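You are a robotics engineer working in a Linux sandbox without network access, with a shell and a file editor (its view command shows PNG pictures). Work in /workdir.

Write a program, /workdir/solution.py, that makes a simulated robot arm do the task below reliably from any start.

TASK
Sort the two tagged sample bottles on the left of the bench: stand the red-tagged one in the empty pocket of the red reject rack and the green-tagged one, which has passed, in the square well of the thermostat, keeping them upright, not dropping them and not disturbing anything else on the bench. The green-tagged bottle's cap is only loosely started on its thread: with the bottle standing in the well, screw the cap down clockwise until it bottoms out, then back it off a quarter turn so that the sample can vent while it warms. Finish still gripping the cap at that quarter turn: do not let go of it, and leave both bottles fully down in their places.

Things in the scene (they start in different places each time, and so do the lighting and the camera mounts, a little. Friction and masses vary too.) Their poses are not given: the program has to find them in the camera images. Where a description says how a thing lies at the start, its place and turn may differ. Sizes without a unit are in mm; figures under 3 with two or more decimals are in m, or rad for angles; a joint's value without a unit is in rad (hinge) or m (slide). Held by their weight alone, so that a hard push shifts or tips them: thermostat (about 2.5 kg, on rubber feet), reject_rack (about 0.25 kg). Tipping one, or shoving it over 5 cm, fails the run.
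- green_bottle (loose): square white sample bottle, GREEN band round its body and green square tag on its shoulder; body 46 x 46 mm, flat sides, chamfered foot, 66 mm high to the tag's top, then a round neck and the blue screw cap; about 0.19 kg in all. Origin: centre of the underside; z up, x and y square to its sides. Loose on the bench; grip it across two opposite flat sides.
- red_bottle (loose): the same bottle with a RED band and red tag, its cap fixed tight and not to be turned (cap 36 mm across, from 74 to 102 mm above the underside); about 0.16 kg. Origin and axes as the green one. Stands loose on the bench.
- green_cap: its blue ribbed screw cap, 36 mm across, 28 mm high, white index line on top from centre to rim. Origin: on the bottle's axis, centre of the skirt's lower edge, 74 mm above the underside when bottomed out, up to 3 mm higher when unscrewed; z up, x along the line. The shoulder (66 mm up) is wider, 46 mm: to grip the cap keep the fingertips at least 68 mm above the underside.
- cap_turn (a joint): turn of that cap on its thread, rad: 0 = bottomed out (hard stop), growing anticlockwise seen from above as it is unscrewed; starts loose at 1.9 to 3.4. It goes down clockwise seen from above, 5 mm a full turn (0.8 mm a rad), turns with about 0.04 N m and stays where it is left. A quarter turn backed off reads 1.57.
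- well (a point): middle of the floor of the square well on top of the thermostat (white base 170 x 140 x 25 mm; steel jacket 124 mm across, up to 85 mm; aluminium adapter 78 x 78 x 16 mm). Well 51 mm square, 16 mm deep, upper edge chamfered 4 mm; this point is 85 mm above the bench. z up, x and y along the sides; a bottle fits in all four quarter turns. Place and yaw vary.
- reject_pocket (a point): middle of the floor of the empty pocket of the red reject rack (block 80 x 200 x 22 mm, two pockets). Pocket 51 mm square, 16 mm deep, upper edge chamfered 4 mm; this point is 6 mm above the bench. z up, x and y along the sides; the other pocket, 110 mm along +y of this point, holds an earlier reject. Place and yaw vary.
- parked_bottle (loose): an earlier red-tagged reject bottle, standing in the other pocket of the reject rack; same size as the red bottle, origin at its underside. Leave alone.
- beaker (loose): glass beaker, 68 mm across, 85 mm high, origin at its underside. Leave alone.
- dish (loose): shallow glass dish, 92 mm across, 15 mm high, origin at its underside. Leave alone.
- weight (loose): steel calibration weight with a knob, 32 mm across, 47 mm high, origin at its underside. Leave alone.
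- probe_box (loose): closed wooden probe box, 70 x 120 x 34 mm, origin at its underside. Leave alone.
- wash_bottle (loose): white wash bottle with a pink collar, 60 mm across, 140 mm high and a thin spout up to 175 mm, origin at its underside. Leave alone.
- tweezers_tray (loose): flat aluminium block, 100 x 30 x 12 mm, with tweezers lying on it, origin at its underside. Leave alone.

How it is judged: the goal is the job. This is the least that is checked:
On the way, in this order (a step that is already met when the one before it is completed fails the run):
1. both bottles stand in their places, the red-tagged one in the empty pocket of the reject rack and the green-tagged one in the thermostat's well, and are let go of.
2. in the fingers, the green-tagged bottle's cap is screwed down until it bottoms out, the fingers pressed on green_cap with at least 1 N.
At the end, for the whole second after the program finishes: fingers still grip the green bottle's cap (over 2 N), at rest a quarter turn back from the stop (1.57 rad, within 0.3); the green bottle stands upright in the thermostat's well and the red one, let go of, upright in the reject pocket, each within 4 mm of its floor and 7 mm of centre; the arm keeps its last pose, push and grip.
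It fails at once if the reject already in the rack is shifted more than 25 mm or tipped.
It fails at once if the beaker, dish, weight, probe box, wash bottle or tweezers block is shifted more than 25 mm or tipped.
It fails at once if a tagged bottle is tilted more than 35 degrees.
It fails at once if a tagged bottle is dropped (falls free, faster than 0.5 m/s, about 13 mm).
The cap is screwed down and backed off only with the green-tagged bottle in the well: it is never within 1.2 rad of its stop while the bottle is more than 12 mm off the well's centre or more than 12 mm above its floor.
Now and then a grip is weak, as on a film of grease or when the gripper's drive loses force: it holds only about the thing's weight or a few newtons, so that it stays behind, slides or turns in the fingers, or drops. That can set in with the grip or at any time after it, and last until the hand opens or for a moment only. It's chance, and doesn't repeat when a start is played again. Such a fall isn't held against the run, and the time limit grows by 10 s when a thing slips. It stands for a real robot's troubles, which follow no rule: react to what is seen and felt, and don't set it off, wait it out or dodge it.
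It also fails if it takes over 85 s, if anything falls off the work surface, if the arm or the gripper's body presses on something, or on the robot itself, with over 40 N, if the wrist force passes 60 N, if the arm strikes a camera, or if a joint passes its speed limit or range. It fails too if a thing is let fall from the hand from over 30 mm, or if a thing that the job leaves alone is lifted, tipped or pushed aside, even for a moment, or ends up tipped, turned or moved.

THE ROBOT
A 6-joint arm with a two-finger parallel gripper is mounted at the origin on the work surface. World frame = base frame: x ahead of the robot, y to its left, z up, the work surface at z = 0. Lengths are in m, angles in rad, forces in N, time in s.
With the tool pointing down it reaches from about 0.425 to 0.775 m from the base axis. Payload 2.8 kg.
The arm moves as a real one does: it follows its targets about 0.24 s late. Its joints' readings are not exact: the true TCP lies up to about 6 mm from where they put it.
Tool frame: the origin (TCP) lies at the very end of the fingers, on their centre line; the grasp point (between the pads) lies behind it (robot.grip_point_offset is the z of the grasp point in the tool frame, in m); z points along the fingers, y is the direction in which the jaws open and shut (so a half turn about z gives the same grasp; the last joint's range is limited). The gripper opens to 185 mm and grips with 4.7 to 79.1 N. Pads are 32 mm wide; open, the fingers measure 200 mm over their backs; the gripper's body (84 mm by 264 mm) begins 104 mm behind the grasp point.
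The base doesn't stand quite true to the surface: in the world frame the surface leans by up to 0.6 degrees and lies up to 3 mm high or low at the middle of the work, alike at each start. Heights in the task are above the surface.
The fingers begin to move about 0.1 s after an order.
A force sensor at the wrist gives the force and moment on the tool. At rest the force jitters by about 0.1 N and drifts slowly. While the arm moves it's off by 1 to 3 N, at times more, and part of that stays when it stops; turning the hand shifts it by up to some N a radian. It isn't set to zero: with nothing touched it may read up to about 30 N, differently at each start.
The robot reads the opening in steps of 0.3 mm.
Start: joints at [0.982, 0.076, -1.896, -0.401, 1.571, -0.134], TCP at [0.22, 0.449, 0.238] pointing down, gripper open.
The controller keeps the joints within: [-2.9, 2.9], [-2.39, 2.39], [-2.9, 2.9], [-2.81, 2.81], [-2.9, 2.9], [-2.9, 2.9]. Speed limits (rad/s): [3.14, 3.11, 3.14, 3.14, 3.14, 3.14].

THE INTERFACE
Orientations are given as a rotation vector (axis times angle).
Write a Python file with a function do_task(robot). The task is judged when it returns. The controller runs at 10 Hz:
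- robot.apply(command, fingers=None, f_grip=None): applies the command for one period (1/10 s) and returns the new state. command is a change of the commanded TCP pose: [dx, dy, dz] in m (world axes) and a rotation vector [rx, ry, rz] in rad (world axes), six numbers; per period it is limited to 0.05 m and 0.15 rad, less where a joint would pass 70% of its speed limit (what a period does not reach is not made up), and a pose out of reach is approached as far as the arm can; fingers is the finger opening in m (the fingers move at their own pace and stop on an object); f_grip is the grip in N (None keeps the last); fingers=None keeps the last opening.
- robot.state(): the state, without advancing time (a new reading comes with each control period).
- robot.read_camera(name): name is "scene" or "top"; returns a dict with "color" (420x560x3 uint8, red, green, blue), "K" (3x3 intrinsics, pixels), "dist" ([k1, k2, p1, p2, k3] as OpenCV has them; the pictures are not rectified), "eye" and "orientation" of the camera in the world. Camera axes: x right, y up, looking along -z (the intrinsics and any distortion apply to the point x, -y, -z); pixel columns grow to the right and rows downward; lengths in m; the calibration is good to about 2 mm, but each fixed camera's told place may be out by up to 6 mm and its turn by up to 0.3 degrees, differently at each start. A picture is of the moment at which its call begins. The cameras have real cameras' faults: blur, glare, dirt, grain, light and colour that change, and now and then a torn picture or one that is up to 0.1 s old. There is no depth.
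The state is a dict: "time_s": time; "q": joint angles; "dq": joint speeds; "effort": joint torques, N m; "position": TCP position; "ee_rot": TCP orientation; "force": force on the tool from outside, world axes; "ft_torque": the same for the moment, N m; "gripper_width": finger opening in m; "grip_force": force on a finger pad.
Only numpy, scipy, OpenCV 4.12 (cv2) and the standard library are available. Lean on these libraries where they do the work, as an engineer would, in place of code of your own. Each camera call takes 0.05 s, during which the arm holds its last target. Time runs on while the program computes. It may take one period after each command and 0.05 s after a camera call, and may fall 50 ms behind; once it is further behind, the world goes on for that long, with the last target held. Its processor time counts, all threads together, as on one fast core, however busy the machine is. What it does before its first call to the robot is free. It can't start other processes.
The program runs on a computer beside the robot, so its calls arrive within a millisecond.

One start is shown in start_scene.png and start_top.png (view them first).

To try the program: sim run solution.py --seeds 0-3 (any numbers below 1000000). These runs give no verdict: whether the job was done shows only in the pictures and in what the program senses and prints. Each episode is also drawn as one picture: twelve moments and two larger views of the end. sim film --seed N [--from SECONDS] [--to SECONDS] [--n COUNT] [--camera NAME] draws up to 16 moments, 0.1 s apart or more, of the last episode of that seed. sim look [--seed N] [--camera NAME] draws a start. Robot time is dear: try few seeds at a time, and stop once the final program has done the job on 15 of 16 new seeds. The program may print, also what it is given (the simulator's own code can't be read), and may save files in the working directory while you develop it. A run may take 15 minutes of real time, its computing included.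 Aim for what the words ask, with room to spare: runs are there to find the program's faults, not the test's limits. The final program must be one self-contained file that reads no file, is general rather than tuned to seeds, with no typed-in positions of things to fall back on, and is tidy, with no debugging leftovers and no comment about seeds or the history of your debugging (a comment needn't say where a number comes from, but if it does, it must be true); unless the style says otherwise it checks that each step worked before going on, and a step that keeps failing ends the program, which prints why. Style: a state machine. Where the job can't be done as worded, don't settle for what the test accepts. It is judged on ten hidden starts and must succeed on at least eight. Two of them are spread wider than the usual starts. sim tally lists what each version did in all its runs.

View /workdir/start_scene.png

View /workdir/start_top.png

```bash
cd /workdir; ls -la; sim --help; nproc; python3 -c "import cv2,scipy,numpy;print(cv2.__version__,scipy.__version__,numpy.__version__)"; pip list 2>/dev/null
```

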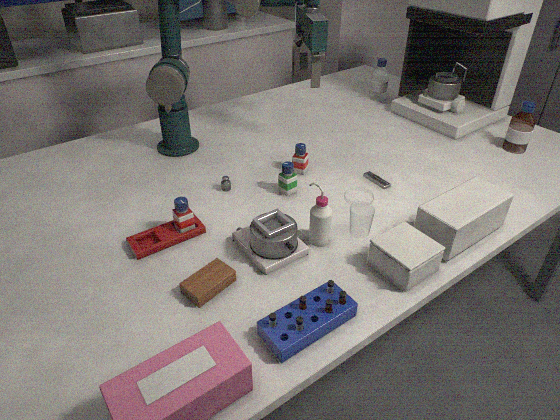

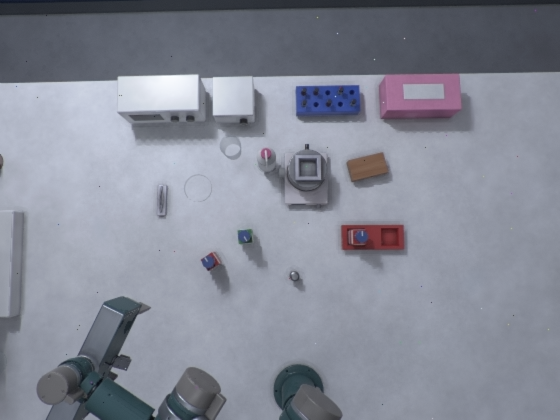

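```text
total 740
drwxr-xr-x  3 agent agent   4096 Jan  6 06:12 .
drwxr-xr-x 23 root  root    4096 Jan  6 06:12 ..
drwxr-xr-x  2 agent agent   4096 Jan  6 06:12 pics
-rw-r--r--  1 agent agent 508564 Jan  1  1970 start_scene.png
-rw-r--r--  1 agent agent 232578 Jan  1  1970 start_top.png
usage: sim [-h] {run,look,film,tally} ...

positional arguments:
  {run,look,film,tally}

options:
  -h, --help            show this help message and exit
4
4.12.0 1.16.1 2.3.5
```

```bash
cd /workdir; for c in run look film tally; do sim $c --help; done; ls pics; sim tally
```

```text
usage: sim run [-h] [--seeds SEEDS] [--film] program

positional arguments:
  program

options:
  -h, --help     show this help message and exit
  --seeds SEEDS
  --film
usage: sim look [-h] [--seed SEED] [--camera CAMERA]

options:
  -h, --help       show this help message and exit
  --seed SEED
  --camera CAMERA
usage: sim film [-h] [--seed SEED] [--from START] [--to STOP] [--n N]
                [--camera CAMERA]

options:
  -h, --help       show this help message and exit
  --seed SEED
  --from START
  --to STOP
  --n N
  --camera CAMERA
usage: sim tally [-h] [program]

positional arguments:
  program

options:
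  -h, --help  show this help message and exit
no runs yet
```

```bash
cd /workdir; mkdir -p data; cat > cap.py <<'E'
import numpy as np, pickle, os, glob
def do_task(robot):
    s=robot.state(); print(s, robot.grip_point_offset, [a for a in dir(robot) if not a.startswith('_')])
    fr={'scene':[],'top':[]}
    for i in range(7):
        for n in fr: fr[n].append(robot.read_camera(n))
    for n in fr: print({k:v for k,v in fr[n][0].items() if k!='color'})
    k=len(glob.glob('data/s*.pkl'))
    pickle.dump((s,fr),open('data/s%d_%d.pkl'%(k,os.getpid()),'wb'))
E
time sim run cap.py --seeds 0-1; ls data pics
```

```text
seed 0: ran (2.0 s)
  peaks (forces smoothed over 0.04 s; joint_speed as a share of its limit): {'wrist_N': 0.15, 'joint_speed': 0.0}
  printed:
    {'time_s': 0.0, 'q': array([ 0.98198765,  0.07674831, -1.89642899, -0.40047065,  1.57080066,
           -0.13403114]), 'dq': array([ 0.00110387, -0.00083588, -0.00209508, -0.00075795, -0.00233365,
           -0.00011418]), 'effort': array([ 2.63670260e-02, -2.06137964e+01,  2.37811169e+01, -5.42698534e+00,
           -4.17761528e-03,  5.77163342e-03]), 'position': array([0.21935987, 0.44878405, 0.23772171]), 'ee_rot': array([ 2.66438268,  1.66305422, -0.00273716]), 'force': array([  5.86010712,  11.1761914 , -18.71457435]), 'ft_torque': array([ 0.25515211, -0.33179786, -0.11744462]), 'grip_force': 0.0, 'gripper_width': 0.184698} -0.0115 ['MotionError', 'apply', 'grip_point_offset', 'read_camera', 'state']
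    {'K': array([[428.39125,   0.     , 276.79625],
           [  0.     , 428.39125, 189.97875],
           [  0.     ,   0.     ,   1.     ]]), 'dist': array([0., 0., 0., 0., 0.]), 'eye': array([ 1.37952822, -0.5338911 ,  0.81245171]), 'orientation': array([0.86020864, 0.43094316, 0.87727801])}
    {'K': array([[379.84625,   0.     , 276.07   ],
           [  0.     , 379.37375, 211.2325 ],
           [  0.     ,   0.     ,   1.     ]]), 'dist': array([-0.05518,  0.06231, -0.00017,  0.00153, -0.02112]), 'eye': array([0.43751543, 0.03399763, 1.24330631]), 'orientation': array([ 0.10548021, -0.10242929, -1.57577577])}
seed 1: ran (2.0 s)
  peaks (forces smoothed over 0.04 s; joint_speed as a share of its limit): {'wrist_N': 0.15, 'joint_speed': 0.0}
  printed:
    {'time_s': 0.0, 'q': array([ 0.98200211,  0.07676156, -1.89644916, -0.40048504,  1.57080474,
           -0.13399289]), 'dq': array([-0.00062515,  0.00038296, -0.00172631,  0.00017859,  0.00247768,
            0.00206745]), 'effort': array([ 2.94831145e-02, -2.06326394e+01,  2.37882289e+01, -5.42485136e+00,
            1.17012784e-02,  1.34051981e-02]), 'position': array([0.21935013, 0.4487844 , 0.23770878]), 'ee_rot': array([ 2.66439892,  1.66302032, -0.00276699]), 'force': array([  1.64030213, -10.71657249,  -4.82747845]), 'ft_torque': array([-0.10499381,  0.05176052, -0.1389991 ]), 'grip_force': 0.0, 'gripper_width': 0.184698} -0.0115 ['MotionError', 'apply', 'grip_point_offset', 'read_camera', 'state']
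    {'K': array([[428.39125,   0.     , 276.79625],
           [  0.     , 428.39125, 189.97875],
           [  0.     ,   0.     ,   1.     ]]), 'dist': array([0., 0., 0., 0., 0.]), 'eye': array([ 1.38240192, -0.55514354,  0.77399347]), 'orientation': array([0.89285549, 0.43177511, 0.85794716])}
    {'K': array([[379.84625,   0.     , 276.07   ],
           [  0.     , 379.37375, 211.2325 ],
           [  0.     ,   0.     ,   1.     ]]), 'dist': array([-0.05518,  0.06231, -0.00017,  0.00153, -0.02112]), 'eye': array([0.41996539, 0.04448172, 1.26437329]), 'orientation': array([ 0.11613497, -0.10589883, -1.58846456])}
2 run
data:
s0_903.pkl
s1_902.pkl

pics:

real	0m12.056s
user	0m0.033s
sys	0m0.017s
```

```bash
cd /workdir; sed -i '/print/d; s/    s=robot.state().*//' cap.py; cat > cap.py <<'E'
import numpy as np, pickle, os, glob
def do_task(robot):
    s=robot.state()
    fr={'scene':[],'top':[]}
    for i in range(7):
        for n in fr: fr[n].append(robot.read_camera(n))
    k='%.4f'%fr['top'][0]['eye'][0]; print(k)
    pickle.dump((s,fr),open('data/e%s.pkl'%k,'wb'))
E
sim run cap.py --seeds 2-13 > cap.log; cat cap.log | head -8; python3 - <<'E'
import re,os
t=open('cap.log').read()
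for s,k in re.findall(r'seed (\d+):.*?printed:\s+([\d.]+)',t,re.S): os.rename(f'data/e{k}.pkl',f'data/s{s}.pkl')
os.rename('data/s0_903.pkl','data/s0.pkl');os.rename('data/s1_902.pkl','data/s1.pkl')
import pickle,numpy as np,cv2
for n in ['top','scene']:
  ims=[]
  for s in range(14):
    _,fr=pickle.load(open(f'data/s{s}.pkl','rb'))
    im=np.median([f['color'] for f in fr[n]],0).astype(np.uint8)[...,::-1]
    cv2.imwrite(f'data/{n}{s}.png',im);ims.append(im)
  cv2.imwrite(f'pics/all_{n}.png',np.vstack([np.hstack(ims[i*3:i*3+3]) for i in range(4)]))
E
ls . pics
```

View /workdir/pics/all_top.png

View /workdir/pics/all_scene.png

```text
seed 2: ran (2.07 s, 0.07 s of it while the program computed)
  peaks (forces smoothed over 0.04 s; joint_speed as a share of its limit): {'wrist_N': 0.15, 'joint_speed': 0.0}
  printed:
    0.4314
seed 3: ran (2.0 s)
  peaks (forces smoothed over 0.04 s; joint_speed as a share of its limit): {'wrist_N': 0.15, 'joint_speed': 0.0}
  printed:
    0.4444
.:
cap.log
cap.py
data
pics
start_scene.png
start_top.png

pics:
all_scene.png
all_top.png
```

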